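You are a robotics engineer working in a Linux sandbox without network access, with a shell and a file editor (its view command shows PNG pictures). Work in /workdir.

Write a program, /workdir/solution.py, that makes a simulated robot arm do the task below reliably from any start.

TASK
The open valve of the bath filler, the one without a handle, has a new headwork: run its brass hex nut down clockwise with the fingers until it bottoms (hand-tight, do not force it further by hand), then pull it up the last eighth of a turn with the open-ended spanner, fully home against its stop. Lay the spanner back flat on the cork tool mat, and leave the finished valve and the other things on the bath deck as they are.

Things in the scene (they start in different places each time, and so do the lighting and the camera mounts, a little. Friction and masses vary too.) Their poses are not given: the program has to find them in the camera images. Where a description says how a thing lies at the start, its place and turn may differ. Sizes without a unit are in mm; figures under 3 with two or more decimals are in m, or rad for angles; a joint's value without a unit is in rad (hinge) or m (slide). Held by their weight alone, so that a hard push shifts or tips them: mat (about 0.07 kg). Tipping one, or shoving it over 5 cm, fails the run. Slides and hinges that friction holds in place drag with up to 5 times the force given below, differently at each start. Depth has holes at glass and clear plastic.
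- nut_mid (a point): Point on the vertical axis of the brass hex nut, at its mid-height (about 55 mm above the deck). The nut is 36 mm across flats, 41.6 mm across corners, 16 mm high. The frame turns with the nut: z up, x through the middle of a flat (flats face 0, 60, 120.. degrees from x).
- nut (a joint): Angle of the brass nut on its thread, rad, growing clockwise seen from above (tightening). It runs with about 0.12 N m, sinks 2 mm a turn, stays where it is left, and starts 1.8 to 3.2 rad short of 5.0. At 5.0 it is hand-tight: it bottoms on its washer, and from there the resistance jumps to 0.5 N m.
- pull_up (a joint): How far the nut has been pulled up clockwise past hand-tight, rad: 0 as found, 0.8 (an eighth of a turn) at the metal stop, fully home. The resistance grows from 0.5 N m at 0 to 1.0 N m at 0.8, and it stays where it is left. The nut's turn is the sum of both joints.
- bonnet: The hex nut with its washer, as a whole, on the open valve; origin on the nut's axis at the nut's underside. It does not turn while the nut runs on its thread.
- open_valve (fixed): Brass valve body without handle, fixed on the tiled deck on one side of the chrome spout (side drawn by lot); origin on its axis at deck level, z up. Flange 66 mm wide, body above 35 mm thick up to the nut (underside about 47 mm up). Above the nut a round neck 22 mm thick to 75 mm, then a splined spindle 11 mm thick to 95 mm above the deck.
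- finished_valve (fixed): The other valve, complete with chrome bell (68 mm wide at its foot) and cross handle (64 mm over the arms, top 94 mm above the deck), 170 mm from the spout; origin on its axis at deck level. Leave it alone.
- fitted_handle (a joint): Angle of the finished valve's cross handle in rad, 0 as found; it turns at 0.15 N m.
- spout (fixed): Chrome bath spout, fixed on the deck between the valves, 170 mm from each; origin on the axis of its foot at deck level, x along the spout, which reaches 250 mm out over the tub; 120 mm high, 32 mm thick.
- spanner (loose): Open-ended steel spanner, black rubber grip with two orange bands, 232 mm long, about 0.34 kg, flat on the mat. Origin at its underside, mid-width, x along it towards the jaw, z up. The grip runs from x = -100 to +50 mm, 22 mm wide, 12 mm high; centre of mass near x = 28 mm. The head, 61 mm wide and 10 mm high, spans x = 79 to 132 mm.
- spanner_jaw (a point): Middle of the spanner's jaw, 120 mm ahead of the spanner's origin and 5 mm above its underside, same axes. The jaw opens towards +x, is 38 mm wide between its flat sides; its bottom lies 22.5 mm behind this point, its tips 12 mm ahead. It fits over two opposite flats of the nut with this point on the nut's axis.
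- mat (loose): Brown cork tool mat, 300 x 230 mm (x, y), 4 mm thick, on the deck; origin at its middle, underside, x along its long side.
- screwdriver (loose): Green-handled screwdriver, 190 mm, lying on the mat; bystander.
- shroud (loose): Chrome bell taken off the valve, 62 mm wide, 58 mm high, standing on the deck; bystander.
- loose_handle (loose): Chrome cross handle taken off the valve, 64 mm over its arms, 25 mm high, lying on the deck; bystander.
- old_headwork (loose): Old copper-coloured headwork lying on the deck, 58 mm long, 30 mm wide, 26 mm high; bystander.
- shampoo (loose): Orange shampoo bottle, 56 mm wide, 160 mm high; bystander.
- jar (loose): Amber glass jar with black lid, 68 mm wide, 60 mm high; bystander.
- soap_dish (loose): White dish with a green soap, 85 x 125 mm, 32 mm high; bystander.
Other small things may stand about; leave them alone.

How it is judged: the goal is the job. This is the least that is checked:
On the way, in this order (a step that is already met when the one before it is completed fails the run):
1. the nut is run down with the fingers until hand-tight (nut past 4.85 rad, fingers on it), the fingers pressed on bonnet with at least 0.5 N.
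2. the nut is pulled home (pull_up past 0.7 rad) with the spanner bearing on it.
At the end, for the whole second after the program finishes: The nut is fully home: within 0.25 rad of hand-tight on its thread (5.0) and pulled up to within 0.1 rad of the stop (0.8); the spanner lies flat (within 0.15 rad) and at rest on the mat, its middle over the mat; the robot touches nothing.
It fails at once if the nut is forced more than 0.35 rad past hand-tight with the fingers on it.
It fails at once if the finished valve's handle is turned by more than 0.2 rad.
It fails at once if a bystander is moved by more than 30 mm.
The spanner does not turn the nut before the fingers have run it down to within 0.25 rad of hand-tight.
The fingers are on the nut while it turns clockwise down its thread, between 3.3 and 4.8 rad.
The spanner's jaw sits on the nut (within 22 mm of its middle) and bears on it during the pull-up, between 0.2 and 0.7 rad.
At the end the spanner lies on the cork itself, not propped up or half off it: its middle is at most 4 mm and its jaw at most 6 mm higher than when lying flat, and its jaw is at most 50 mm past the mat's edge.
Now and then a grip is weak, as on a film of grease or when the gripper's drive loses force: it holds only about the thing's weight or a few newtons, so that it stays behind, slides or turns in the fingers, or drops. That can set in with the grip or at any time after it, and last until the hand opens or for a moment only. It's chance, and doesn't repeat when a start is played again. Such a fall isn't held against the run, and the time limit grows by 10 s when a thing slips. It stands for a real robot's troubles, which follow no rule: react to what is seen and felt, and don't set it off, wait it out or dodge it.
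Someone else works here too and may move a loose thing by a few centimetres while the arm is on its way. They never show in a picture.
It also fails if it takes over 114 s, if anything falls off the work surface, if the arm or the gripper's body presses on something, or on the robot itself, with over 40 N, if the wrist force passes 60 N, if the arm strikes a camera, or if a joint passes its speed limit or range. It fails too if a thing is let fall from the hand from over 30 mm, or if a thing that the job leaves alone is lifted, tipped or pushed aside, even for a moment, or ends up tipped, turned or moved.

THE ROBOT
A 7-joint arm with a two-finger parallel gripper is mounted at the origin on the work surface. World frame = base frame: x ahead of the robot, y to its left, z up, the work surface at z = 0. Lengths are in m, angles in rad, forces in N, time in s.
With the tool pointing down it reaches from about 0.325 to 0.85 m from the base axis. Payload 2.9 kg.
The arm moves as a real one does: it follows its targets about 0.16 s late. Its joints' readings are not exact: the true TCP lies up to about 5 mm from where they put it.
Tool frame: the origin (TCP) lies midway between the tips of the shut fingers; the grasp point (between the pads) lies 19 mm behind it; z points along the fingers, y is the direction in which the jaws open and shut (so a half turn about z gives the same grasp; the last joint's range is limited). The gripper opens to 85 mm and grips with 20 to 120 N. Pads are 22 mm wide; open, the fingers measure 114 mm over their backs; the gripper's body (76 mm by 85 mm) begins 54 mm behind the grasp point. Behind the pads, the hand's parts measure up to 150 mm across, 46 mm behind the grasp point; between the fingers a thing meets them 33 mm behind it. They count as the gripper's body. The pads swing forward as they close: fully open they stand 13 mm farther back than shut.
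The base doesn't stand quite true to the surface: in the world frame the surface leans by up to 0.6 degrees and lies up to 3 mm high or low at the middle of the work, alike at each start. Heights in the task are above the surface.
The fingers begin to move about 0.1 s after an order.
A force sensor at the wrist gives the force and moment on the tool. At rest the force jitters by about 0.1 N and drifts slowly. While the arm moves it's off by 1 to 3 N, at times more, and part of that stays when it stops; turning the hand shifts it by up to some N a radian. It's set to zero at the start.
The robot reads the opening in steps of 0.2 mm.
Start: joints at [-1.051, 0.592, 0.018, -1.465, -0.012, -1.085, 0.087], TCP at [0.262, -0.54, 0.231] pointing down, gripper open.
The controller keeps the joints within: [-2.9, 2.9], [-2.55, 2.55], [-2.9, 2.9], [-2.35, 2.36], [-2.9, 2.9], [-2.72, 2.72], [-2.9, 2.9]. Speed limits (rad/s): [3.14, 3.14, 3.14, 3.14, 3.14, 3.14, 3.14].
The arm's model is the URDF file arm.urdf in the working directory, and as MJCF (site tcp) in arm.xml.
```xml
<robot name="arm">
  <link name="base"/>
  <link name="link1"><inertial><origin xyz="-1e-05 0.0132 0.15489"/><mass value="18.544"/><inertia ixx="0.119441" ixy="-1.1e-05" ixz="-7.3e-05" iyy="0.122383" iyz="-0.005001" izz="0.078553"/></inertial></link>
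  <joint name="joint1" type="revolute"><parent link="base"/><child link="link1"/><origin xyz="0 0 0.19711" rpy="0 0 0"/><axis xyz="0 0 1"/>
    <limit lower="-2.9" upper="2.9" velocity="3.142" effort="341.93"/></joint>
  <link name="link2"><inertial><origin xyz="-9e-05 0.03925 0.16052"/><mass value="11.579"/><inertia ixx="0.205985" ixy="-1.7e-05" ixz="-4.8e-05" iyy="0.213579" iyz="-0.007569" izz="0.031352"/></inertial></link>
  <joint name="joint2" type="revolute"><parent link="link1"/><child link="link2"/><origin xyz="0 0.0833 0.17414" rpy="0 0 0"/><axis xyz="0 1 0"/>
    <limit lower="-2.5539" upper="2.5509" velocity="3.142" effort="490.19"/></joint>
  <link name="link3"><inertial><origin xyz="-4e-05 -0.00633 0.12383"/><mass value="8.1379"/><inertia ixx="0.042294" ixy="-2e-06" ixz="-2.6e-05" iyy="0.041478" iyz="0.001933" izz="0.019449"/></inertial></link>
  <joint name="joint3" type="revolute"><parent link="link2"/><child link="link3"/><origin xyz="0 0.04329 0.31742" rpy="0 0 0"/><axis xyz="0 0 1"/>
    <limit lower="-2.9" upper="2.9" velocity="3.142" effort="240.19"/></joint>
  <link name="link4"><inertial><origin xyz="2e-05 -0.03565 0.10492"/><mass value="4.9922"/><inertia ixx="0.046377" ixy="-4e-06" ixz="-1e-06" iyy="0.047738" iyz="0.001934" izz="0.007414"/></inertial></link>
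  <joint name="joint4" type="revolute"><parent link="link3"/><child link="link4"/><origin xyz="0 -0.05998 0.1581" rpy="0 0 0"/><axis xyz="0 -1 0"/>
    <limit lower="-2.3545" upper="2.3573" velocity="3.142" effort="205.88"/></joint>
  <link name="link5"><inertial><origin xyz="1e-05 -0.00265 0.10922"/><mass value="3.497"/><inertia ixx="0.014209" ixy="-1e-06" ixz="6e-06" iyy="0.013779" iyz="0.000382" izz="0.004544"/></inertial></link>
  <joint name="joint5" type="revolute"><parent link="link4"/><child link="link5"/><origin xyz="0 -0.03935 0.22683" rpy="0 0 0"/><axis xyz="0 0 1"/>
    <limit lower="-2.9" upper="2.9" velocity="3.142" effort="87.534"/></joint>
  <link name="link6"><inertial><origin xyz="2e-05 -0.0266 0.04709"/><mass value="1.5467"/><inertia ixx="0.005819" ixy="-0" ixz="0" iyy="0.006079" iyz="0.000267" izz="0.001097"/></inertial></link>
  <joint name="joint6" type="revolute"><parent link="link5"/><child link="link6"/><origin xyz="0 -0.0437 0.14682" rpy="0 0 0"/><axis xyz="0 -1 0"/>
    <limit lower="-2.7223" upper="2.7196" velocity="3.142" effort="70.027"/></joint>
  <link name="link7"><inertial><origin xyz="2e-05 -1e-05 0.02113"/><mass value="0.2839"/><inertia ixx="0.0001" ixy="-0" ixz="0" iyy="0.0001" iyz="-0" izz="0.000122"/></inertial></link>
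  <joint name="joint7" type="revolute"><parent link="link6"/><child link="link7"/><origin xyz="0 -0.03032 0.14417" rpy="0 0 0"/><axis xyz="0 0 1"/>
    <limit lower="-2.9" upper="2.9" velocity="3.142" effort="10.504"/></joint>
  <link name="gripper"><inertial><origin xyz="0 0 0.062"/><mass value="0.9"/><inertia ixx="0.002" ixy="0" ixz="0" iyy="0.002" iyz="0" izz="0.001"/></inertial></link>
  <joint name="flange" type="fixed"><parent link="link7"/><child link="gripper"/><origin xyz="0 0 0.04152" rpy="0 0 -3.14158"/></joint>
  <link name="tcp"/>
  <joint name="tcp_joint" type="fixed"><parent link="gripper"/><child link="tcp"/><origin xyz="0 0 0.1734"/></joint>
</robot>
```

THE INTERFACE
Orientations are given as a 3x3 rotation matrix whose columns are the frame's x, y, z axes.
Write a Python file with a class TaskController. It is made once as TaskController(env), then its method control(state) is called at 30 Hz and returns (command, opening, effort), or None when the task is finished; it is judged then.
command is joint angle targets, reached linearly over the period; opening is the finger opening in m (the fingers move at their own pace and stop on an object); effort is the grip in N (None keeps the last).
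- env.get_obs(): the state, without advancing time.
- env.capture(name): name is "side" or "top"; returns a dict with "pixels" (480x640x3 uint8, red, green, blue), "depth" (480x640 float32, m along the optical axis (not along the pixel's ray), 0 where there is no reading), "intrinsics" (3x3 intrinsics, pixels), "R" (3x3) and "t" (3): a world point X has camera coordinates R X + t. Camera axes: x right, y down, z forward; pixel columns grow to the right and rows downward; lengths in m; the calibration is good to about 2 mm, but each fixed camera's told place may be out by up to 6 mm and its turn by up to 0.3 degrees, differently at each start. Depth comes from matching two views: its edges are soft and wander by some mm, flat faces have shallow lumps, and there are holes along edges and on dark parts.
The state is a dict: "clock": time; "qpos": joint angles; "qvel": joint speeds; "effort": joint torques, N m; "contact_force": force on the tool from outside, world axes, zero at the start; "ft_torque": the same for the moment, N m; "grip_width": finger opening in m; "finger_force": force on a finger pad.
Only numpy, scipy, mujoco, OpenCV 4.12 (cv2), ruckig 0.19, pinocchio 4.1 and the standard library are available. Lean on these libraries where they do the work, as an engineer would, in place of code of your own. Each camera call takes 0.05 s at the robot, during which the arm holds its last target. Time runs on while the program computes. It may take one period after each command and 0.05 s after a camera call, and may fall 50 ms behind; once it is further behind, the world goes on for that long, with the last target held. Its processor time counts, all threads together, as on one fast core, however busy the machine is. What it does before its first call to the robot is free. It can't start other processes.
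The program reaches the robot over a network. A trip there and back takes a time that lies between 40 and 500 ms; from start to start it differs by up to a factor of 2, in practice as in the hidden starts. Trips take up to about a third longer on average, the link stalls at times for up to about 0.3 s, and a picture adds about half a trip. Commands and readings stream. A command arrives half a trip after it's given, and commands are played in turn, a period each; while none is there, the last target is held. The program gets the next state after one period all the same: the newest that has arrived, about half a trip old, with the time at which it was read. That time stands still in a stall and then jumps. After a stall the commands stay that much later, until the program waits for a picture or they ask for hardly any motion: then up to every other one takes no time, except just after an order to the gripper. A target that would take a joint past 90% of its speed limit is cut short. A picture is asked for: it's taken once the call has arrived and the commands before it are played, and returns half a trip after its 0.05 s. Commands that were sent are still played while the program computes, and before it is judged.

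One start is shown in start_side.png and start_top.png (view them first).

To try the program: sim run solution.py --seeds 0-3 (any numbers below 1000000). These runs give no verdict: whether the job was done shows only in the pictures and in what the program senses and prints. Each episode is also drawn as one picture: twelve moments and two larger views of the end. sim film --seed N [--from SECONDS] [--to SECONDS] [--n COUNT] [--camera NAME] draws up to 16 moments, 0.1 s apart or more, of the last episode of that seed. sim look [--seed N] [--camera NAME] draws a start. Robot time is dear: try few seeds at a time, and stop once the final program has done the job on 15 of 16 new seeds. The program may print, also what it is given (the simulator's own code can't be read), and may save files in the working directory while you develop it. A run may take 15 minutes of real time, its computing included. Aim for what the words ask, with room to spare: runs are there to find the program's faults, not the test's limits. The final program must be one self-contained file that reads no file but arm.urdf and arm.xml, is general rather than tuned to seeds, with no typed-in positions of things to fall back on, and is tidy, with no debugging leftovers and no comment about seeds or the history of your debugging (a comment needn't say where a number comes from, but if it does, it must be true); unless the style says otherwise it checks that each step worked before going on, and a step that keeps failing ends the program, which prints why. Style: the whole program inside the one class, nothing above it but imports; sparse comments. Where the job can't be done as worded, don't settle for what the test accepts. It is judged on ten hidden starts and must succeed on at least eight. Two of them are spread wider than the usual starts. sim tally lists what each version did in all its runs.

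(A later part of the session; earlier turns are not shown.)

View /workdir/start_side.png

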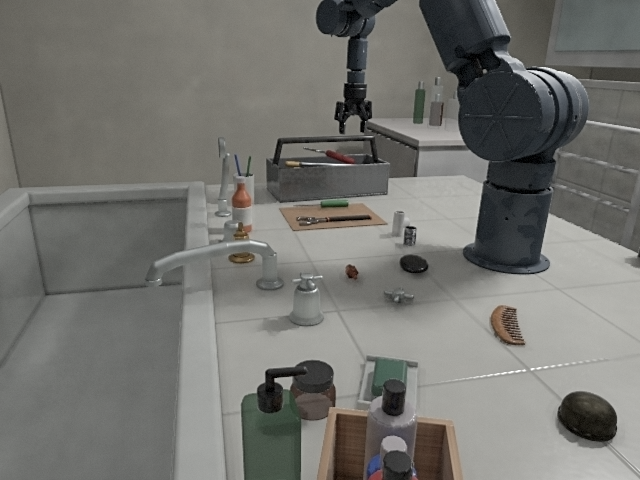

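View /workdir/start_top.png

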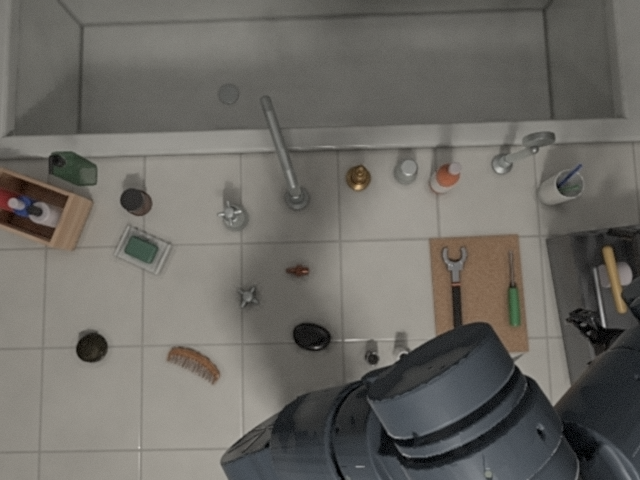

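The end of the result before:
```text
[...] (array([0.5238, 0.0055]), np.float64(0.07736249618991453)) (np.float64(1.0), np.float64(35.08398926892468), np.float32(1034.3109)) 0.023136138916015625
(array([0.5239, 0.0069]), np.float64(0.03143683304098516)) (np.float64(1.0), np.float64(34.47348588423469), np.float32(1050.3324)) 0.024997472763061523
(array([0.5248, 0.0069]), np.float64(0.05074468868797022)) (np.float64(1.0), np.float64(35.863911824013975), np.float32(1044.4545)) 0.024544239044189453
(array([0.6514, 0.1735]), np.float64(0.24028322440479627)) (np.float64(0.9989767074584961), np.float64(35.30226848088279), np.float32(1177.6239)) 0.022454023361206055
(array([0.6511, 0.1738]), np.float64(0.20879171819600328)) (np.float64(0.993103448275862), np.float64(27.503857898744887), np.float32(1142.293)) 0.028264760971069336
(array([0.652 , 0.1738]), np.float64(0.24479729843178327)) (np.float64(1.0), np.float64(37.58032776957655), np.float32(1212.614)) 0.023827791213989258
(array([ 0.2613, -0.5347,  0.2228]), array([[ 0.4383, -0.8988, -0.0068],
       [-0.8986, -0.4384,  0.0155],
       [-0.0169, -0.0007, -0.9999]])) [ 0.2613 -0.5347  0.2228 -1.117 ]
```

```bash
cd /workdir; cp core.py e1.py; cat >> e1.py <<'E'

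    def run(self):
        import pickle
        self.log=[]; self.tag=''
        try:
            for _ in self.job():
                self.log.append((self.tag,self.state,self.pose.copy(),self.here.copy(),self.opening,self.effort)); yield
        finally:
            pickle.dump(self.log,open(f'data/e1_{int(self.c[0]*1e3)}.pkl','wb'))
    def job(self):
        self.q=np.array(self.state['qpos']); self.pose=self.here.copy()
        c,flat=self.find_nut(self.look()); self.c=c
        want=np.arctan2(c[1],c[0])+1.7
        yaw=want+self.wrap(flat+np.pi/2-want,np.pi/3)
        self.opening=0.07
        yield from self.move([*c,0.2,yaw])
        yield from self.move([*c,0.11,yaw])
        self.tag='down'
        yield from self.move([*c,0.05,yaw],0.04)
        yield from self.wait(1.0)
        f0=self.force.copy()
        self.tag='close'; self.opening=0; self.effort=20
        yield from self.wait(2.0)
        self.tag='null'
        for k in range(120):
            y=np.array([np.sin(yaw),-np.cos(yaw),0,0])
            self.aim(self.pose+y*np.clip((self.force-f0)@y[:3]*0.0002,-.004,.004)*self.DT); yield
        self.tag='step'
        for d in (0.001,-0.001):
            self.aim(self.pose+y*d); yield from self.wait(1.2)
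        self.effort=40
        self.tag='turn'
        for k in range(300):
            d=np.r_[np.clip((self.force-f0)[:2]*0.0002,-.004,.004),0,-0.35]
            self.aim(self.pose+d*self.DT); yield
            if k==30: t0=self.torque[2]
            if k>30 and self.torque[2]-t0>0.25: break
        self.tag='stop'
        yield from self.wait(1.0)
        self.opening=0.06
        yield from self.wait(1.0)
        self.tag='up'
        yield from self.move(self.pose+[0,0,0.058,0])
        self.opening=0
        yield from self.wait(1.0)
        self.tag='touch';f0=self.force.copy()
        while self.force[2]-f0[2]<4 and self.pose[2]>0.08:
            self.aim(self.pose-[0,0,0.005*self.DT,0]); yield
        yield from self.wait(1.0)
        yield from self.move(self.pose+[0,0,0.03,0])
E
sim run e1.py --seeds 0-2
cat > show.py <<'E'
import pickle,sys,numpy as np
np.set_printoptions(precision=2,suppress=True,linewidth=200,floatmode='fixed')
log=pickle.load(open(sys.argv[1],'rb')); n=int(sys.argv[2]); tags=sys.argv[3:]
for i,(tag,s,p,h,o,e) in enumerate(log):
    if i%n==0 and (tag in tags or (not tags and tag)):
        y=p[3];R=np.array([[np.cos(y),np.sin(y),0],[np.sin(y),-np.cos(y),0],[0,0,1]])
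        print(f"{s['clock']:.2f} {tag}",p[:3]*1e3,f"{p[3]:.3f} e",R@(h-p)[:3]*1e3,f"{h[3]-p[3]:.3f} F",R@s['contact_force'],'T',R@s['ft_torque'],f"w{s['grip_width']*1e3:.1f} ff{s['finger_force']:.0f}")
E
ls data/e1*; python show.py $(ls data/e1*|head -1) 4
```

```text
seed 0: ran (33.9 s)
  peaks (forces smoothed over 0.04 s; joint_speed as a share of its limit): {'wrist_N': 44.4, 'joint_speed': 0.3}
seed 1: ran (30.51 s)
  peaks (forces smoothed over 0.04 s; joint_speed as a share of its limit): {'wrist_N': 26.33, 'joint_speed': 0.29}
seed 2: ran (31.53 s)
  peaks (forces smoothed over 0.04 s; joint_speed as a share of its limit): {'wrist_N': 56.27, 'joint_speed': 0.41}
seed 0 drawn, picture: /workdir/pics/film_9_0.png
seed 1 drawn, picture: /workdir/pics/film_9_1.png
seed 2 drawn, picture: /workdir/pics/film_9_2.png
3 run
data/e1_432.pkl
data/e1_567.pkl
data/e1_597.pkl
3.47 down [432.73 -11.86 109.96] 2.063 e [-2.09  4.45 37.50] -0.001 F [ 1.43 -1.37  0.64] T [-0.02 -0.00  0.02] w70.1 ff0
3.61 down [432.73 -11.86 106.60] 2.063 e [-0.96  3.13 14.92] -0.003 F [ 1.02 -1.29 -0.26] T [0.01 0.00 0.01] w70.1 ff0
3.74 down [432.73 -11.86 101.27] 2.063 e [-0.92  1.55 10.04] -0.002 F [ 0.78 -1.06 -0.28] T [-0.01 -0.03  0.02] w70.1 ff0
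3.88 down [432.73 -11.86  95.93] 2.063 e [-1.03  1.73 14.45] -0.001 F [ 1.25 -1.01  0.92] T [-0.00 -0.02  0.03] w70.1 ff0
4.01 down [432.73 -11.86  90.60] 2.063 e [-0.81  2.01 16.31] -0.000 F [ 1.00 -0.28  0.58] T [-0.01 -0.02  0.03] w70.1 ff0
4.14 down [432.73 -11.86  85.27] 2.063 e [-0.29  0.74 15.08] -0.000 F [ 1.19 -1.31  0.53] T [ 0.00 -0.01 -0.00] w70.1 ff0
4.28 down [432.73 -11.86  79.93] 2.063 e [-0.06  0.17 14.35] 0.000 F [ 1.07 -0.73  0.63] T [-0.01 -0.01  0.02] w70.1 ff0
4.39 down [432.73 -11.86  74.60] 2.063 e [-0.03  0.09 15.00] 0.000 F [ 1.04 -1.20  0.55] T [-0.00 -0.02 -0.01] w70.1 ff0
4.54 down [432.73 -11.86  69.27] 2.063 e [-0.06  0.14 15.27] 0.000 F [ 0.96 -1.19  0.71] T [-0.03 -0.01  0.02] w70.1 ff0
4.65 down [432.73 -11.86  63.93] 2.063 e [-0.11  0.22 16.52] 0.000 F [ 0.75 -0.87  0.75] T [-0.01 -0.00  0.02] w70.1 ff0
4.79 down [432.73 -11.86  58.60] 2.063 e [-0.03  0.08 16.05] 0.000 F [ 1.22 -0.60  0.49] T [-0.00 -0.01  0.01] w70.1 ff0
4.94 down [432.73 -11.86  53.27] 2.063 e [-0.02  0.04 15.31] 0.000 F [ 0.98 -0.93  0.51] T [-0.02  0.00  0.01] w70.1 ff0
5.08 down [432.73 -11.86  50.03] 2.063 e [-0.01  0.06 13.24] 0.000 F [ 1.18 -0.87  0.39] T [-0.01 -0.01  0.02] w70.1 ff0
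5.21 down [432.73 -11.86  50.00] 2.063 e [-0.01  0.08  7.94] 0.000 F [ 0.86 -1.15  0.43] T [ 0.00 -0.01  0.03] w70.1 ff0
5.33 down [432.73 -11.86  50.00] 2.063 e [0.05 0.01 3.02] 0.000 F [ 1.11 -0.88  0.19] T [-0.01 -0.01 -0.00] w70.1 ff0
5.47 down [432.73 -11.86  50.00] 2.063 e [ 0.27 -0.46 -0.13] 0.000 F [ 1.02 -0.92  0.36] T [-0.02 -0.02  0.02] w70.1 ff0
5.61 down [432.73 -11.86  50.00] 2.063 e [ 0.07 -0.03 -0.12] 0.000 F [ 0.99 -0.88  0.58] T [-0.01 -0.02  0.02] w70.1 ff0
5.74 down [432.73 -11.86  50.00] 2.063 e [ 0.05  0.02 -0.13] 0.000 F [ 1.23 -0.83  0.67] T [-0.01 -0.01  0.02] w70.1 ff0
5.84 down [432.73 -11.86  50.00] 2.063 e [ 0.05 -0.02 -0.16] 0.000 F [ 1.12 -0.89  0.66] T [-0.01 -0.02  0.01] w70.1 ff0
5.99 down [432.73 -11.86  50.00] 2.063 e [ 0.05 -0.02 -0.16] 0.000 F [ 1.13 -1.04  0.74] T [-0.01 -0.01  0.00] w70.1 ff0
6.13 close [432.73 -11.86  50.00] 2.063 e [ 0.05 -0.01 -0.15] 0.000 F [ 1.15 -0.92  0.55] T [-0.03 -0.00  0.02] w70.1 ff0
6.28 close [432.73 -11.86  50.00] 2.063 e [ 0.06 -0.01 -0.15] 0.000 F [ 1.16 -0.96  0.53] T [ 0.00 -0.01  0.03] w70.1 ff0
6.41 close [432.73 -11.86  50.00] 2.063 e [ 0.05  0.00 -0.15] 0.000 F [ 1.01 -1.09  0.46] T [-0.01 -0.01  0.01] w70.1 ff0
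6.54 close [432.73 -11.86  50.00] 2.063 e [ 0.07 -0.00 -0.16] 0.000 F [ 1.03 -0.90  0.54] T [-0.02  0.01  0.01] w54.6 ff0
6.67 close [432.73 -11.86  50.00] 2.063 e [ 0.34 -5.81 -0.40] -0.002 F [ -0.01 -20.83  26.22] T [ 3.72 -0.26  0.17] w35.5 ff24
6.81 close [432.73 -11.86  50.00] 2.063 e [ 0.41 -5.74 -0.38] -0.000 F [ -3.72 -18.67  26.34] T [ 4.02 -0.92  0.14] w35.5 ff24
6.92 close [432.73 -11.86  50.00] 2.063 e [ 0.42 -5.73 -0.35] -0.000 F [ -3.43 -18.95  25.68] T [ 4.16 -0.92  0.13] w35.5 ff24
7.08 close [432.73 -11.86  50.00] 2.063 e [ 0.42 -5.73 -0.31] -0.000 F [ -3.30 -18.92  24.55] T [ 4.13 -0.88  0.13] w35.5 ff23
7.17 close [432.73 -11.86  50.00] 2.063 e [ 0.41 -5.73 -0.33] -0.000 F [ -3.18 -18.92  24.75] T [ 4.12 -0.88  0.13] w35.5 ff23
7.34 close [432.73 -11.86  50.00] 2.063 e [ 0.42 -5.73 -0.32] -0.000 F [ -3.23 -19.42  24.40] T [ 4.14 -0.89  0.11] w35.5 ff23
7.47 close [432.73 -11.86  50.00] 2.063 e [ 0.41 -5.74 -0.32] -0.000 F [ -3.34 -19.45  24.71] T [ 4.14 -0.89  0.13] w35.5 ff23
7.58 close [432.73 -11.86  50.00] 2.063 e [ 0.41 -5.73 -0.32] -0.000 F [ -3.30 -18.99  24.63] T [ 4.15 -0.91  0.13] w35.5 ff23
7.72 close [432.73 -11.86  50.00] 2.063 e [ 0.42 -5.73 -0.32] -0.000 F [ -3.31 -19.03  24.56] T [ 4.15 -0.90  0.13] w35.5 ff23
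7.86 close [432.73 -11.86  50.00] 2.063 e [ 0.42 -5.73 -0.32] -0.000 F [ -3.36 -19.30  24.82] T [ 4.13 -0.89  0.14] w35.5 ff23
7.99 close [432.73 -11.86  50.00] 2.063 e [ 0.41 -5.73 -0.32] -0.000 F [ -3.30 -19.28  24.55] T [ 4.15 -0.88  0.13] w35.5 ff23
8.13 null [432.62 -11.92  50.00] 2.063 e [ 0.41 -5.61 -0.32] -0.000 F [ -3.33 -19.23  24.64] T [ 4.14 -0.89  0.13] w35.5 ff23
8.27 null [432.19 -12.15  50.00] 2.063 e [ 0.41 -5.13 -0.32] -0.000 F [ -3.14 -19.14  24.71] T [ 4.14 -0.88  0.12] w35.5 ff23
8.41 null [431.76 -12.38  50.00] 2.063 e [ 0.41 -4.64 -0.32] -0.000 F [ -3.47 -19.07  24.88] T [ 4.14 -0.90  0.12] w35.5 ff23
8.54 null [431.33 -12.61  50.00] 2.063 e [ 0.42 -4.16 -0.32] -0.000 F [ -3.27 -19.17  24.72] T [ 4.17 -0.89  0.14] w35.5 ff23
8.66 null [430.91 -12.84  50.00] 2.063 e [ 0.41 -3.66 -0.32] -0.000 F [ -3.38 -19.18  24.64] T [ 4.14 -0.89  0.14] w35.5 ff23
8.81 null [430.54 -13.03  50.00] 2.063 e [ 0.46 -3.33 -0.36] -0.000 F [ -5.63 -15.69  25.87] T [ 3.40 -1.30  0.12] w35.5 ff23
8.94 null [430.21 -13.21  50.00] 2.063 e [ 0.48 -3.01 -0.38] 0.000 F [ -6.15 -14.28  26.19] T [ 3.09 -1.47  0.13] w35.5 ff24
9.07 null [429.92 -13.37  50.00] 2.063 e [ 0.50 -2.70 -0.39] 0.000 F [ -6.96 -12.90  26.74] T [ 2.74 -1.65  0.10] w35.5 ff24
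9.21 null [429.66 -13.50  50.00] 2.063 e [ 0.53 -2.44 -0.40] 0.000 F [ -7.88 -11.43  26.88] T [ 2.45 -1.84  0.10] w35.5 ff24
9.34 null [429.41 -13.64  50.00] 2.063 e [ 0.52 -2.15 -0.49] 0.000 F [ -7.19 -12.05  29.29] T [ 2.58 -1.69  0.10] w35.5 ff24
9.47 null [429.16 -13.77  50.00] 2.063 e [ 0.52 -1.88 -0.51] 0.000 F [ -7.76 -11.30  30.19] T [ 2.45 -1.81  0.09] w35.5 ff24
9.59 null [428.93 -13.90  50.00] 2.063 e [ 0.53 -1.63 -0.55] 0.000 F [ -7.92 -11.08  31.13] T [ 2.35 -1.84  0.08] w35.5 ff24
9.72 null [428.70 -14.02  50.00] 2.063 e [ 0.53 -1.38 -0.58] 0.000 F [ -8.19 -10.42  32.35] T [ 2.28 -1.87  0.07] w35.5 ff24
9.87 null [428.48 -14.14  50.00] 2.063 e [ 0.53 -1.13 -0.61] 0.000 F [ -8.18 -10.25  33.02] T [ 2.20 -1.91  0.10] w35.5 ff24
9.98 null [428.26 -14.26  50.00] 2.063 e [ 0.54 -0.89 -0.63] 0.000 F [ -8.26 -10.09  33.67] T [ 2.16 -1.93  0.10] w35.5 ff24
10.14 null [428.05 -14.37  50.00] 2.063 e [ 0.55 -0.67 -0.67] 0.000 F [-8.54 -9.43 34.78] T [ 2.05 -1.97  0.07] w35.5 ff24
10.26 null [427.86 -14.47  50.00] 2.063 e [ 0.54 -0.46 -0.70] 0.000 F [-8.91 -9.23 35.69] T [ 1.97 -2.02  0.08] w35.5 ff24
10.39 null [427.67 -14.57  50.00] 2.063 e [ 0.56 -0.26 -0.74] 0.000 F [-8.81 -8.70 36.60] T [ 1.92 -2.05  0.08] w35.5 ff25
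10.54 null [427.49 -14.67  50.00] 2.063 e [ 0.56 -0.07 -0.77] 0.001 F [-9.12 -8.51 37.22] T [ 1.83 -2.10  0.08] w35.5 ff25
10.66 null [427.32 -14.76  50.00] 2.063 e [ 0.55  0.12 -0.78] 0.001 F [-8.70 -7.88 37.77] T [ 1.74 -2.02  0.05] w35.5 ff25
10.81 null [427.16 -14.84  50.00] 2.063 e [ 0.53  0.29 -0.81] 0.002 F [-7.86 -7.39 38.78] T [ 1.62 -1.86  0.03] w35.5 ff25
10.94 null [427.01 -14.92  50.00] 2.063 e [ 0.53  0.45 -0.83] 0.002 F [-8.07 -7.24 39.41] T [ 1.55 -1.87  0.01] w35.5 ff25
11.07 null [426.87 -15.00  50.00] 2.063 e [ 0.54  0.60 -0.86] 0.002 F [-8.27 -7.11 40.04] T [ 1.49 -1.87  0.02] w35.5 ff25
11.21 null [426.73 -15.08  50.00] 2.063 e [ 0.54  0.76 -0.88] 0.003 F [-8.58 -6.73 40.72] T [ 1.45 -1.93 -0.02] w35.5 ff25
11.32 null [426.60 -15.15  50.00] 2.063 e [ 0.53  0.91 -0.89] 0.003 F [-8.46 -6.61 41.10] T [ 1.41 -1.93 -0.00] w35.5 ff25
11.47 null [426.47 -15.22  50.00] 2.063 e [ 0.54  1.05 -0.91] 0.003 F [-8.75 -6.58 41.78] T [ 1.34 -1.96 -0.01] w35.5 ff25
11.60 null [426.34 -15.28  50.00] 2.063 e [ 0.54  1.18 -0.93] 0.003 F [-8.64 -6.20 42.19] T [ 1.30 -1.98 -0.01] w35.5 ff25
11.72 null [426.22 -15.35  50.00] 2.063 e [ 0.54  1.31 -0.95] 0.003 F [-8.92 -5.90 42.84] T [ 1.27 -2.02 -0.01] w35.5 ff25
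11.88 null [426.11 -15.41  50.00] 2.063 e [ 0.55  1.43 -0.96] 0.003 F [-8.92 -5.51 43.26] T [ 1.22 -2.01 -0.01] w35.5 ff25
12.00 null [426.01 -15.46  50.00] 2.063 e [ 0.55  1.64 -1.04] 0.003 F [-8.94 -5.09 40.48] T [ 0.99 -2.00 -0.02] w35.5 ff25
12.14 step [426.81 -15.03  50.00] 2.063 e [ 0.56  0.74 -1.06] 0.003 F [-9.55 -5.10 40.75] T [ 0.97 -2.19 -0.03] w35.5 ff25
12.27 step [426.81 -15.03  50.00] 2.063 e [ 0.56  0.73 -1.07] 0.003 F [-9.58 -4.81 41.41] T [ 0.94 -2.14 -0.04] w35.5 ff25
12.40 step [426.81 -15.03  50.00] 2.063 e [ 0.56  0.72 -1.08] 0.003 F [-9.65 -4.74 41.69] T [ 0.89 -2.16 -0.02] w35.5 ff25
12.54 step [426.81 -15.03  50.00] 2.063 e [ 0.56  0.73 -1.09] 0.003 F [-9.41 -4.83 41.79] T [ 0.91 -2.16 -0.03] w35.5 ff25
12.67 step [426.81 -15.03  50.00] 2.063 e [ 0.56  0.72 -1.09] 0.003 F [-9.47 -4.99 41.55] T [ 0.91 -2.16 -0.04] w35.5 ff25
12.80 step [426.81 -15.03  50.00] 2.063 e [ 0.56  0.71 -1.09] 0.003 F [-9.46 -4.56 41.63] T [ 0.90 -2.14 -0.05] w35.5 ff25
12.93 step [426.81 -15.03  50.00] 2.063 e [ 0.57  0.72 -1.09] 0.003 F [-9.60 -5.00 41.58] T [ 0.89 -2.15 -0.03] w35.5 ff25
13.07 step [426.81 -15.03  50.00] 2.063 e [ 0.56  0.72 -1.09] 0.003 F [-9.59 -4.76 41.51] T [ 0.90 -2.14 -0.05] w35.5 ff25
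13.21 step [426.81 -15.03  50.00] 2.063 e [ 0.56  0.73 -1.09] 0.003 F [-9.48 -4.71 41.67] T [ 0.90 -2.15 -0.05] w35.5 ff25
13.33 step [425.93 -15.50  50.00] 2.063 e [ 0.56  1.72 -1.09] 0.003 F [-9.49 -4.97 41.79] T [ 0.90 -2.15 -0.02] w35.5 ff25
13.47 step [425.93 -15.50  50.00] 2.063 e [ 0.57  1.72 -1.09] 0.003 F [-9.58 -4.61 41.56] T [ 0.91 -2.16 -0.04] w35.5 ff25
13.61 step [425.93 -15.50  50.00] 2.063 e [ 0.56  1.72 -1.09] 0.003 F [-9.48 -4.80 41.52] T [ 0.91 -2.15 -0.03] w35.5 ff25
13.73 step [425.93 -15.50  50.00] 2.063 e [ 0.56  1.72 -1.09] 0.003 F [-9.38 -4.63 41.92] T [ 0.89 -2.17 -0.04] w35.5 ff25
13.88 step [425.93 -15.50  50.00] 2.063 e [ 0.55  1.72 -1.09] 0.003 F [-9.42 -4.83 41.71] T [ 0.89 -2.15 -0.05] w35.5 ff25
13.99 step [425.93 -15.50  50.00] 2.063 e [ 0.56  1.72 -1.09] 0.003 F [-9.44 -4.63 41.78] T [ 0.89 -2.15 -0.05] w35.5 ff25
14.14 step [425.93 -15.50  50.00] 2.063 e [ 0.56  1.72 -1.09] 0.003 F [-9.40 -4.68 41.94] T [ 0.89 -2.17 -0.03] w35.5 ff25
14.27 step [425.93 -15.50  50.00] 2.063 e [ 0.56  1.72 -1.10] 0.003 F [-9.34 -4.80 41.79] T [ 0.91 -2.14 -0.03] w35.5 ff25
14.40 step [425.93 -15.50  50.00] 2.063 e [ 0.55  1.72 -1.09] 0.003 F [-9.57 -4.77 41.64] T [ 0.89 -2.16 -0.04] w35.5 ff25
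14.54 turn [425.94 -15.58  50.00] 2.051 e [ 0.65  1.74 -1.10] 0.015 F [-9.39 -4.83 41.73] T [ 0.88 -2.16 -0.04] w35.5 ff25
14.67 turn [425.99 -15.88  50.00] 2.005 e [ 1.02  1.79 -1.09] 0.062 F [-9.61 -3.91 41.88] T [ 0.78 -2.20 -0.05] w35.5 ff25
14.81 turn [426.03 -16.17  50.00] 1.958 e [ 1.38  1.82 -1.03] 0.108 F [-9.77 -3.93 43.14] T [ 0.70 -2.21 -0.03] w35.0 ff43
14.92 turn [426.05 -16.47  50.00] 1.911 e [ 1.77  1.79 -1.04] 0.142 F [-10.02  -4.13  43.41] T [ 0.67 -2.29  0.13] w35.0 ff43
15.07 turn [426.07 -16.75  50.00] 1.865 e [ 2.02  1.64 -1.09] 0.145 F [-7.33 -3.47 44.58] T [ 0.53 -1.69  0.13] w35.0 ff43
15.19 turn [426.06 -16.93  50.00] 1.818 e [ 2.20  1.47 -1.13] 0.150 F [-4.97 -3.09 44.88] T [ 0.49 -1.24  0.14] w35.0 ff43
15.34 turn [426.03 -17.06  50.00] 1.771 e [ 2.31  1.28 -1.17] 0.145 F [-3.00 -3.16 46.01] T [ 0.54 -0.77  0.13] w35.0 ff43
15.47 turn [425.99 -17.15  50.00] 1.725 e [ 2.40  1.10 -1.19] 0.146 F [-1.94 -3.87 46.68] T [ 0.56 -0.48  0.14] w35.0 ff43
15.60 turn [425.93 -17.21  50.00] 1.678 e [ 2.45  0.92 -1.22] 0.149 F [-1.11 -4.24 46.63] T [ 0.64 -0.29  0.14] w35.0 ff43
15.74 turn [425.85 -17.25  50.00] 1.631 e [ 2.49  0.75 -1.25] 0.146 F [-0.20 -4.26 47.07] T [ 0.76 -0.15  0.13] w35.0 ff43
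15.85 turn [425.77 -17.27  50.00] 1.585 e [ 2.51  0.61 -1.27] 0.155 F [ 0.04 -4.99 47.35] T [ 0.84 -0.07  0.13] w35.0 ff43
16.01 turn [425.67 -17.28  50.00] 1.538 e [ 2.51  0.44 -1.30] 0.146 F [-0.18 -5.40 47.40] T [ 1.00 -0.03  0.13] w35.0 ff43
16.14 turn [425.55 -17.28  50.00] 1.491 e [ 2.52  0.32 -1.31] 0.146 F [ 0.08 -6.25 47.58] T [ 1.12 -0.03  0.13] w35.0 ff43
16.27 turn [425.45 -17.28  50.00] 1.445 e [ 2.52  0.11 -1.35] 0.146 F [-0.32 -4.03 47.99] T [ 0.67 -0.02  0.14] w35.0 ff43
16.41 turn [425.39 -17.28  50.00] 1.398 e [ 2.51 -0.08 -1.37] 0.146 F [-0.08 -3.83 48.51] T [ 0.69 -0.04  0.14] w35.0 ff43
16.52 turn [425.32 -17.28  50.00] 1.351 e [ 2.49 -0.27 -1.40] 0.152 F [-0.20 -3.75 48.79] T [0.67 0.01 0.12] w35.0 ff43
16.68 turn [425.26 -17.27  50.00] 1.305 e [ 2.45 -0.47 -1.43] 0.146 F [ 0.02 -4.31 49.21] T [0.69 0.04 0.13] w35.0 ff44
16.79 turn [425.19 -17.25  50.00] 1.258 e [ 2.40 -0.64 -1.45] 0.152 F [ 0.03 -4.13 49.41] T [0.72 0.05 0.15] w35.0 ff44
16.94 turn [425.12 -17.23  50.00] 1.211 e [ 2.34 -0.83 -1.48] 0.146 F [ 0.41 -4.41 50.17] T [0.78 0.10 0.13] w35.0 ff44
17.07 turn [425.05 -17.19  50.00] 1.165 e [ 2.26 -0.99 -1.51] 0.154 F [ 0.65 -4.38 50.16] T [0.81 0.13 0.12] w35.0 ff44
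17.21 turn [424.97 -17.14  50.00] 1.118 e [ 2.18 -1.08 -1.52] 0.172 F [ 0.57 -5.15 50.21] T [0.86 0.14 0.15] w35.0 ff44
17.34 turn [424.90 -17.07  50.00] 1.071 e [ 2.08 -1.20 -1.55] 0.177 F [ 1.01 -5.29 50.88] T [0.91 0.18 0.14] w35.0 ff44
17.47 turn [424.82 -16.99  50.00] 1.025 e [ 1.96 -1.31 -1.57] 0.181 F [ 0.51 -5.56 50.56] T [1.00 0.21 0.12] w35.0 ff44
17.61 turn [424.75 -16.90  50.00] 0.978 e [ 1.83 -1.44 -1.60] 0.178 F [ 1.06 -5.68 51.81] T [1.11 0.28 0.13] w35.0 ff44
17.74 turn [424.67 -16.81  50.00] 0.931 e [ 1.69 -1.53 -1.63] 0.178 F [ 0.84 -6.02 51.68] T [1.21 0.32 0.15] w35.0 ff44
17.88 turn [424.59 -16.69  50.00] 0.885 e [ 1.54 -1.60 -1.65] 0.178 F [ 1.45 -6.87 52.18] T [1.32 0.38 0.14] w35.0 ff44
18.00 turn [424.50 -16.55  50.00] 0.838 e [ 1.39 -1.64 -1.68] 0.181 F [ 1.49 -7.27 52.66] T [1.42 0.41 0.12] w35.0 ff44
18.14 turn [424.42 -16.40  50.00] 0.791 e [ 1.22 -1.67 -1.71] 0.177 F [ 2.00 -8.04 52.95] T [1.58 0.47 0.14] w35.0 ff44
18.27 turn [424.35 -16.21  50.00] 0.745 e [ 1.03 -1.68 -1.74] 0.177 F [ 2.35 -8.64 53.51] T [1.74 0.50 0.11] w35.0 ff44
18.41 turn [424.28 -16.02  50.00] 0.698 e [ 0.86 -1.67 -1.51] 0.177 F [ 2.06 -8.36 46.56] T [1.69 0.47 0.15] w35.0 ff43
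18.54 turn [424.22 -15.81  50.00] 0.651 e [ 0.65 -1.64 -1.50] 0.177 F [ 2.24 -9.07 45.32] T [1.81 0.56 0.14] w35.0 ff43
18.67 turn [424.12 -15.58  50.00] 0.605 e [ 0.53 -1.52 -1.58] 0.179 F [  1.06 -10.65  47.66] T [2.22 0.28 0.14] w35.0 ff43
18.81 turn [424.02 -15.32  50.00] 0.558 e [ 0.37 -1.40 -1.62] 0.176 F [  1.12 -11.62  48.32] T [2.43 0.32 0.17] w35.0 ff43
18.93 turn [423.92 -15.04  50.00] 0.511 e [ 0.22 -1.23 -1.64] 0.179 F [  0.91 -12.54  48.57] T [2.63 0.28 0.14] w35.0 ff43
18.97 turn [423.81 -14.74  50.00] 0.465 e [ 0.10 -0.96 -1.65] 0.214 F [  0.62 -13.01  48.33] T [2.70 0.19 0.14] w35.0 ff43
19.20 turn [423.71 -14.42  50.00] 0.418 e [-0.05 -0.83 -1.70] 0.178 F [  0.39 -14.21  49.27] T [3.01 0.26 0.15] w35.0 ff44
19.32 turn [423.61 -14.07  50.00] 0.371 e [-0.14 -0.57 -1.72] 0.185 F [  0.34 -15.19  49.64] T [3.21 0.22 0.17] w35.0 ff44
19.47 turn [423.51 -13.69  50.00] 0.325 e [-0.25 -0.29 -1.74] 0.187 F [  0.48 -15.86  50.03] T [3.40 0.19 0.17] w35.0 ff44
19.60 turn [423.43 -13.28  50.00] 0.278 e [-0.32  0.03 -1.77] 0.188 F [ -0.14 -16.73  50.18] T [3.61 0.15 0.17] w35.0 ff44
19.74 turn [423.34 -12.85  50.00] 0.231 e [-0.37  0.35 -1.79] 0.184 F [ -0.49 -17.95  50.54] T [3.83 0.07 0.16] w35.0 ff44
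19.88 turn [423.23 -12.38  50.00] 0.185 e [-0.33  0.73 -1.89] 0.183 F [ -2.44 -19.59  52.76] T [ 4.17 -0.36  0.17] w35.0 ff44
20.01 turn [423.10 -11.89  50.00] 0.138 e [-0.28  1.09 -1.91] 0.183 F [ -3.20 -18.10  52.70] T [ 4.00 -0.50  0.17] w35.0 ff44
20.12 turn [423.01 -11.49  50.00] 0.091 e [-0.19  1.33 -1.89] 0.192 F [ -3.22 -15.53  52.27] T [ 3.36 -0.58  0.17] w35.0 ff44
20.27 turn [422.94 -11.13  50.00] 0.045 e [-0.12  1.46 -1.87] 0.183 F [ -3.29 -12.97  51.03] T [ 2.81 -0.58  0.17] w35.0 ff44
20.40 turn [422.88 -10.85  50.00] -0.002 e [-0.03  1.56 -1.72] 0.185 F [ -2.87 -10.43  46.37] T [ 2.26 -0.55  0.14] w35.0 ff43
20.54 turn [422.86 -10.64  50.00] -0.049 e [ 0.05  1.56 -1.60] 0.182 F [-3.27 -7.49 41.74] T [ 1.63 -0.61  0.14] w35.0 ff43
20.65 turn [422.81 -10.46  50.00] -0.095 e [ 0.16  1.57 -1.63] 0.190 F [-3.55 -6.32 42.71] T [ 1.32 -0.59  0.14] w35.0 ff43
20.81 turn [422.78 -10.33  50.00] -0.142 e [ 0.23  1.49 -1.64] 0.181 F [-3.25 -4.52 42.06] T [ 1.02 -0.51  0.12] w35.0 ff43
20.93 turn [422.76 -10.24  50.00] -0.189 e [ 0.31  1.41 -1.64] 0.184 F [-2.41 -3.69 41.78] T [ 0.85 -0.44  0.13] w35.0 ff43
21.07 turn [422.76 -10.15  50.00] -0.235 e [ 0.36  1.33 -1.63] 0.184 F [-2.48 -3.34 41.61] T [ 0.73 -0.38  0.13] w35.0 ff43
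21.21 turn [422.75 -10.07  50.00] -0.282 e [ 0.42  1.23 -1.64] 0.181 F [-2.50 -2.90 41.35] T [ 0.67 -0.35  0.14] w35.0 ff43
21.34 turn [422.75  -9.99  50.00] -0.329 e [ 0.47  1.14 -1.65] 0.181 F [-2.11 -2.86 40.81] T [ 0.70 -0.30  0.12] w35.0 ff43
21.48 turn [422.76  -9.91  50.00] -0.375 e [ 0.52  1.07 -1.66] 0.181 F [-2.21 -2.98 40.65] T [ 0.74 -0.34  0.14] w35.0 ff43
21.61 stop [422.77  -9.87  50.00] -0.399 e [ 0.54  0.96 -1.65] 0.162 F [-2.25 -2.63 40.16] T [ 0.68 -0.32  0.55] w35.0 ff43
21.74 stop [422.77  -9.87  50.00] -0.399 e [ 0.53  0.83 -1.65] 0.115 F [-2.08 -2.94 40.46] T [ 0.75 -0.30  0.57] w35.0 ff43
21.87 stop [422.77  -9.87  50.00] -0.399 e [ 0.51  0.70 -1.65] 0.072 F [-1.65 -2.92 40.36] T [ 0.80 -0.31  0.59] w35.0 ff43
21.99 stop [422.77  -9.87  50.00] -0.399 e [ 0.51  0.58 -1.65] 0.031 F [-1.60 -3.30 40.25] T [ 0.84 -0.26  0.61] w35.0 ff43
22.14 stop [422.77  -9.87  50.00] -0.399 e [ 0.50  0.52 -1.65] 0.011 F [-1.99 -3.54 40.15] T [ 0.86 -0.26  0.63] w35.0 ff43
22.27 stop [422.77  -9.87  50.00] -0.399 e [ 0.51  0.51 -1.65] 0.008 F [-1.90 -3.45 40.52] T [ 0.89 -0.29  0.61] w35.0 ff43
22.41 stop [422.77  -9.87  50.00] -0.399 e [ 0.51  0.51 -1.65] 0.007 F [-1.82 -3.38 40.23] T [ 0.88 -0.27  0.63] w35.0 ff43
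22.54 stop [422.77  -9.87  50.00] -0.399 e [ 0.51  0.52 -1.65] 0.007 F [-1.79 -3.33 40.31] T [ 0.87 -0.28  0.64] w35.0 ff43
22.67 stop [422.77  -9.87  50.00] -0.399 e [ 0.52  0.51 -1.65] 0.007 F [-1.95 -3.75 40.24] T [ 0.88 -0.27  0.61] w35.0 ff43
22.78 stop [422.77  -9.87  50.00] -0.399 e [ 0.51  0.51 -1.65] 0.007 F [-2.06 -3.42 40.31] T [ 0.90 -0.28  0.62] w35.0 ff43
22.93 stop [422.77  -9.87  50.00] -0.399 e [-1.96  1.62 -3.33] -0.000 F [-1.14  0.48 -0.87] T [-0.05 -0.10 -0.00] w43.4 ff0
23.07 stop [422.77  -9.87  50.00] -0.399 e [-2.01  1.48 -3.03] 0.000 F [-0.16 -1.02  0.37] T [0.02 0.00 0.02] w59.8 ff0
23.20 stop [422.77  -9.87  50.00] -0.399 e [-1.53  1.26 -2.40] 0.000 F [ 0.21 -1.06  0.62] T [ 0.05  0.02 -0.01] w60.0 ff0
23.33 stop [422.77  -9.87  50.00] -0.399 e [-0.47  0.82 -0.77] 0.000 F [ 0.12 -0.80  0.82] T [ 0.02  0.02 -0.01] w60.0 ff0
23.45 stop [422.77  -9.87  50.00] -0.399 e [-0.08  0.79 -0.16] -0.000 F [-0.00 -0.25  0.54] T [ 0.00 -0.00  0.00] w60.0 ff0
23.57 up [422.77  -9.87  50.30] -0.399 e [-0.24  0.13 -0.38] 0.001 F [ 0.02 -0.50  0.52] T [ 0.00  0.00 -0.01] w60.0 ff0
23.73 up [422.77  -9.87  57.94] -0.399 e [-0.31  0.05 -8.03] 0.002 F [-0.01 -0.58  0.47] T [ 0.01 -0.01 -0.03] w60.0 ff0
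23.87 up [422.77  -9.87  78.17] -0.399 e [ -0.32   0.05 -28.26] 0.002 F [-0.10 -0.28  0.50] T [ 0.01 -0.00 -0.00] w60.0 ff0
24.01 up [422.77  -9.87  98.92] -0.399 e [  0.12  -0.17 -48.22] 0.002 F [-0.32 -0.02 -0.35] T [-0.03 -0.04 -0.01] w60.0 ff0
24.14 up [422.77  -9.87 107.55] -0.399 e [ -0.64   0.15 -48.11] 0.001 F [ 0.62 -1.27 -0.08] T [ 0.00  0.02 -0.01] w60.0 ff0
24.24 up [422.77  -9.87 108.00] -0.399 e [ -3.72   1.92 -34.40] 0.000 F [-0.54  0.09  0.18] T [-0.04 -0.03  0.01] w60.0 ff0
24.40 up [422.77  -9.87 108.00] -0.399 e [-0.79  0.49 -9.44] 0.001 F [ 0.11 -0.12  1.11] T [-0.00  0.01 -0.01] w60.0 ff0
24.54 up [422.77  -9.87 108.00] -0.399 e [ 0.07 -0.09 -0.09] 0.001 F [ 0.11 -0.35  1.31] T [-0.01  0.02  0.00] w60.0 ff0
24.68 up [422.77  -9.87 108.00] -0.399 e [-0.31  0.05  0.28] 0.000 F [ 0.03 -0.05  0.35] T [-0.00 -0.00  0.01] w43.1 ff0
24.81 up [422.77  -9.87 108.00] -0.399 e [-0.07 -0.10  0.52] 0.000 F [-0.09 -0.30  0.12] T [-0.01  0.00  0.00] w22.9 ff0
24.94 up [422.77  -9.87 108.00] -0.399 e [ 0.15 -0.25  0.67] 0.000 F [ 0.05 -0.36  0.26] T [ 0.00 -0.00  0.00] w2.9 ff0
25.06 up [422.77  -9.87 108.00] -0.399 e [ 0.24 -0.35  0.75] 0.001 F [ 0.01 -0.28  0.40] T [-0.00 -0.00 -0.00] w0.0 ff0
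25.21 up [422.77  -9.87 108.00] -0.399 e [ 0.30 -0.38  0.80] 0.001 F [-0.07 -0.24  0.55] T [-0.00  0.00  0.00] w0.0 ff0
25.33 touch [422.77  -9.87 107.50] -0.399 e [ 0.32 -0.40  1.32] 0.001 F [ 0.20 -0.29  0.56] T [-0.00  0.01  0.01] w0.0 ff0
25.48 touch [422.77  -9.87 106.83] -0.399 e [ 0.33 -0.40  1.99] 0.001 F [-0.19 -0.13  0.63] T [ 0.02 -0.01 -0.01] w0.0 ff0
25.61 touch [422.77  -9.87 106.17] -0.399 e [ 0.33 -0.41  2.65] 0.001 F [-0.07 -0.13  0.43] T [-0.02 -0.01  0.00] w0.0 ff0
25.73 touch [422.77  -9.87 105.50] -0.399 e [-0.19 -0.86  2.49] 0.002 F [-0.23 -0.55  0.46] T [-0.01  0.00 -0.01] w0.0 ff0
25.88 touch [422.77  -9.87 104.83] -0.399 e [-0.87 -0.50  1.91] 0.002 F [ 0.06 -0.30  0.46] T [-0.01  0.00 -0.01] w0.0 ff0
26.00 touch [422.77  -9.87 104.17] -0.399 e [-1.18 -0.34  1.99] 0.002 F [ 0.10 -0.55  0.56] T [-0.00  0.01 -0.01] w0.0 ff0
26.13 touch [422.77  -9.87 103.50] -0.399 e [-1.47 -0.17  2.15] 0.002 F [-0.09 -0.60  0.49] T [-0.00  0.01 -0.00] w0.0 ff0
26.26 touch [422.77  -9.87 102.83] -0.399 e [-0.09 -0.93  2.29] 0.002 F [ 0.21 -0.35  0.40] T [-0.01  0.02 -0.01] w0.0 ff0
26.37 touch [422.77  -9.87 102.17] -0.399 e [ 0.42 -1.18  2.45] 0.002 F [-0.13 -0.21  0.17] T [-0.00 -0.01 -0.01] w0.0 ff0
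26.52 touch [422.77  -9.87 101.50] -0.399 e [ 1.11 -1.61  2.41] 0.002 F [-0.02 -0.29  0.50] T [-0.01  0.01 -0.01] w0.0 ff0
26.67 touch [422.77  -9.87 100.83] -0.399 e [ 1.41 -1.79  2.55] 0.002 F [ 0.04 -0.05  0.48] T [-0.01 -0.01  0.01] w0.0 ff0
26.81 touch [422.77  -9.87 100.17] -0.399 e [ 1.61 -1.93  3.00] 0.002 F [ 0.10 -0.13  0.88] T [0.01 0.03 0.00] w0.0 ff0
26.93 touch [422.77  -9.87  99.50] -0.399 e [ 0.11 -1.12  2.64] 0.002 F [-0.18 -0.24  0.33] T [-0.02  0.00  0.01] w0.0 ff0
27.07 touch [422.77  -9.87  98.83] -0.399 e [-0.11 -1.03  2.51] 0.002 F [-0.16 -0.38  0.40] T [-0.01  0.00 -0.01] w0.0 ff0
27.19 touch [422.77  -9.87  98.17] -0.399 e [-0.24 -1.00  2.50] 0.002 F [ 0.05 -0.49  0.24] T [ 0.00 -0.01 -0.01] w0.0 ff0
27.32 touch [422.77  -9.87  97.50] -0.399 e [-0.14 -0.45  2.47] -0.000 F [-0.20 -0.21  0.51] T [-0.01 -0.00 -0.00] w0.0 ff0
27.46 touch [422.77  -9.87  96.83] -0.399 e [-0.17 -0.44  2.47] -0.000 F [-0.13 -0.26  0.43] T [-0.01  0.00 -0.01] w0.0 ff0
27.61 touch [422.77  -9.87  96.17] -0.399 e [-0.19 -0.45  2.38] -0.001 F [-0.07 -0.20  0.57] T [-0.01 -0.01  0.00] w0.0 ff0
27.72 touch [422.77  -9.87  95.50] -0.399 e [-0.21 -0.45  2.50] -0.001 F [-0.05 -0.53  0.78] T [ 0.01  0.00 -0.01] w0.0 ff0
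27.88 touch [422.77  -9.87  94.83] -0.399 e [-0.24 -0.46  2.37] -0.001 F [-0.01 -0.26  0.69] T [-0.03  0.00 -0.01] w0.0 ff0
28.01 touch [422.77  -9.87  94.17] -0.399 e [-0.24 -0.44  2.37] -0.001 F [-0.03 -0.58  0.64] T [-0.01 -0.02 -0.00] w0.0 ff0
28.14 touch [422.77  -9.87  93.50] -0.399 e [-0.00 -0.27  2.42] 0.000 F [-0.09 -0.41  0.65] T [-0.02 -0.00 -0.00] w0.0 ff0
28.27 touch [422.77  -9.87  92.83] -0.399 e [-0.03 -0.27  2.42] -0.000 F [-0.07 -0.22  0.65] T [-0.01 -0.01 -0.01] w0.0 ff0
28.36 touch [422.77  -9.87  92.17] -0.399 e [-0.04 -0.29  2.67] -0.000 F [-0.13 -0.39  0.52] T [-0.02 -0.01  0.01] w0.0 ff0
28.53 touch [422.77  -9.87  92.00] -0.399 e [ 0.06 -0.03  2.42] -0.001 F [-4.27 -3.95 14.68] T [ 0.75 -0.86  0.01] w-0.0 ff7
28.66 touch [422.77  -9.87  92.00] -0.399 e [ 0.08 -0.03  2.35] -0.001 F [-6.85 -3.73 25.67] T [ 0.74 -1.42  0.02] w0.0 ff13
28.79 touch [422.77  -9.87  92.00] -0.399 e [ 0.11 -0.02  2.26] -0.001 F [-9.86 -4.23 38.08] T [ 0.80 -1.95  0.02] w0.0 ff19
28.93 touch [422.77  -9.87  92.00] -0.399 e [ 0.13 -0.01  2.19] -0.001 F [-12.60  -4.53  49.13] T [ 0.89 -2.49  0.02] w0.0 ff24
29.07 touch [422.77  -9.87  92.00] -0.399 e [ 0.14 -0.01  2.19] -0.001 F [-12.94  -4.44  50.49] T [ 0.88 -2.58  0.03] w0.0 ff25
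29.20 touch [422.77  -9.87  92.00] -0.399 e [ 0.13 -0.00  2.18] -0.001 F [-13.05  -4.53  50.70] T [ 0.87 -2.57  0.00] w0.0 ff25
29.34 touch [422.77  -9.87  92.00] -0.399 e [ 0.13 -0.02  2.18] -0.001 F [-12.89  -4.52  50.56] T [ 0.89 -2.57  0.02] w0.0 ff25
29.47 touch [422.77  -9.87  92.04] -0.399 e [ 0.13 -0.01  2.15] -0.001 F [-12.94  -4.45  50.65] T [ 0.86 -2.56  0.02] w0.0 ff25
29.60 touch [422.77  -9.87  96.57] -0.399 e [ 0.13 -0.01 -2.39] -0.001 F [-13.20  -4.34  50.72] T [ 0.89 -2.56  0.04] w0.0 ff25
29.74 touch [422.77  -9.87 110.13] -0.399 e [  0.13  -0.01 -15.95] -0.001 F [-13.01  -4.52  50.52] T [ 0.87 -2.58  0.01] w0.0 ff25
29.88 touch [422.77  -9.87 120.69] -0.399 e [  0.14  -0.01 -26.50] -0.001 F [-12.95  -4.31  50.62] T [ 0.88 -2.57  0.02] w0.0 ff25
30.01 touch [422.77  -9.87 122.00] -0.399 e [ -0.24   0.18 -27.30] -0.001 F [ 2.11 -1.24 -0.19] T [ 0.06  0.19 -0.01] w0.0 ff0
```

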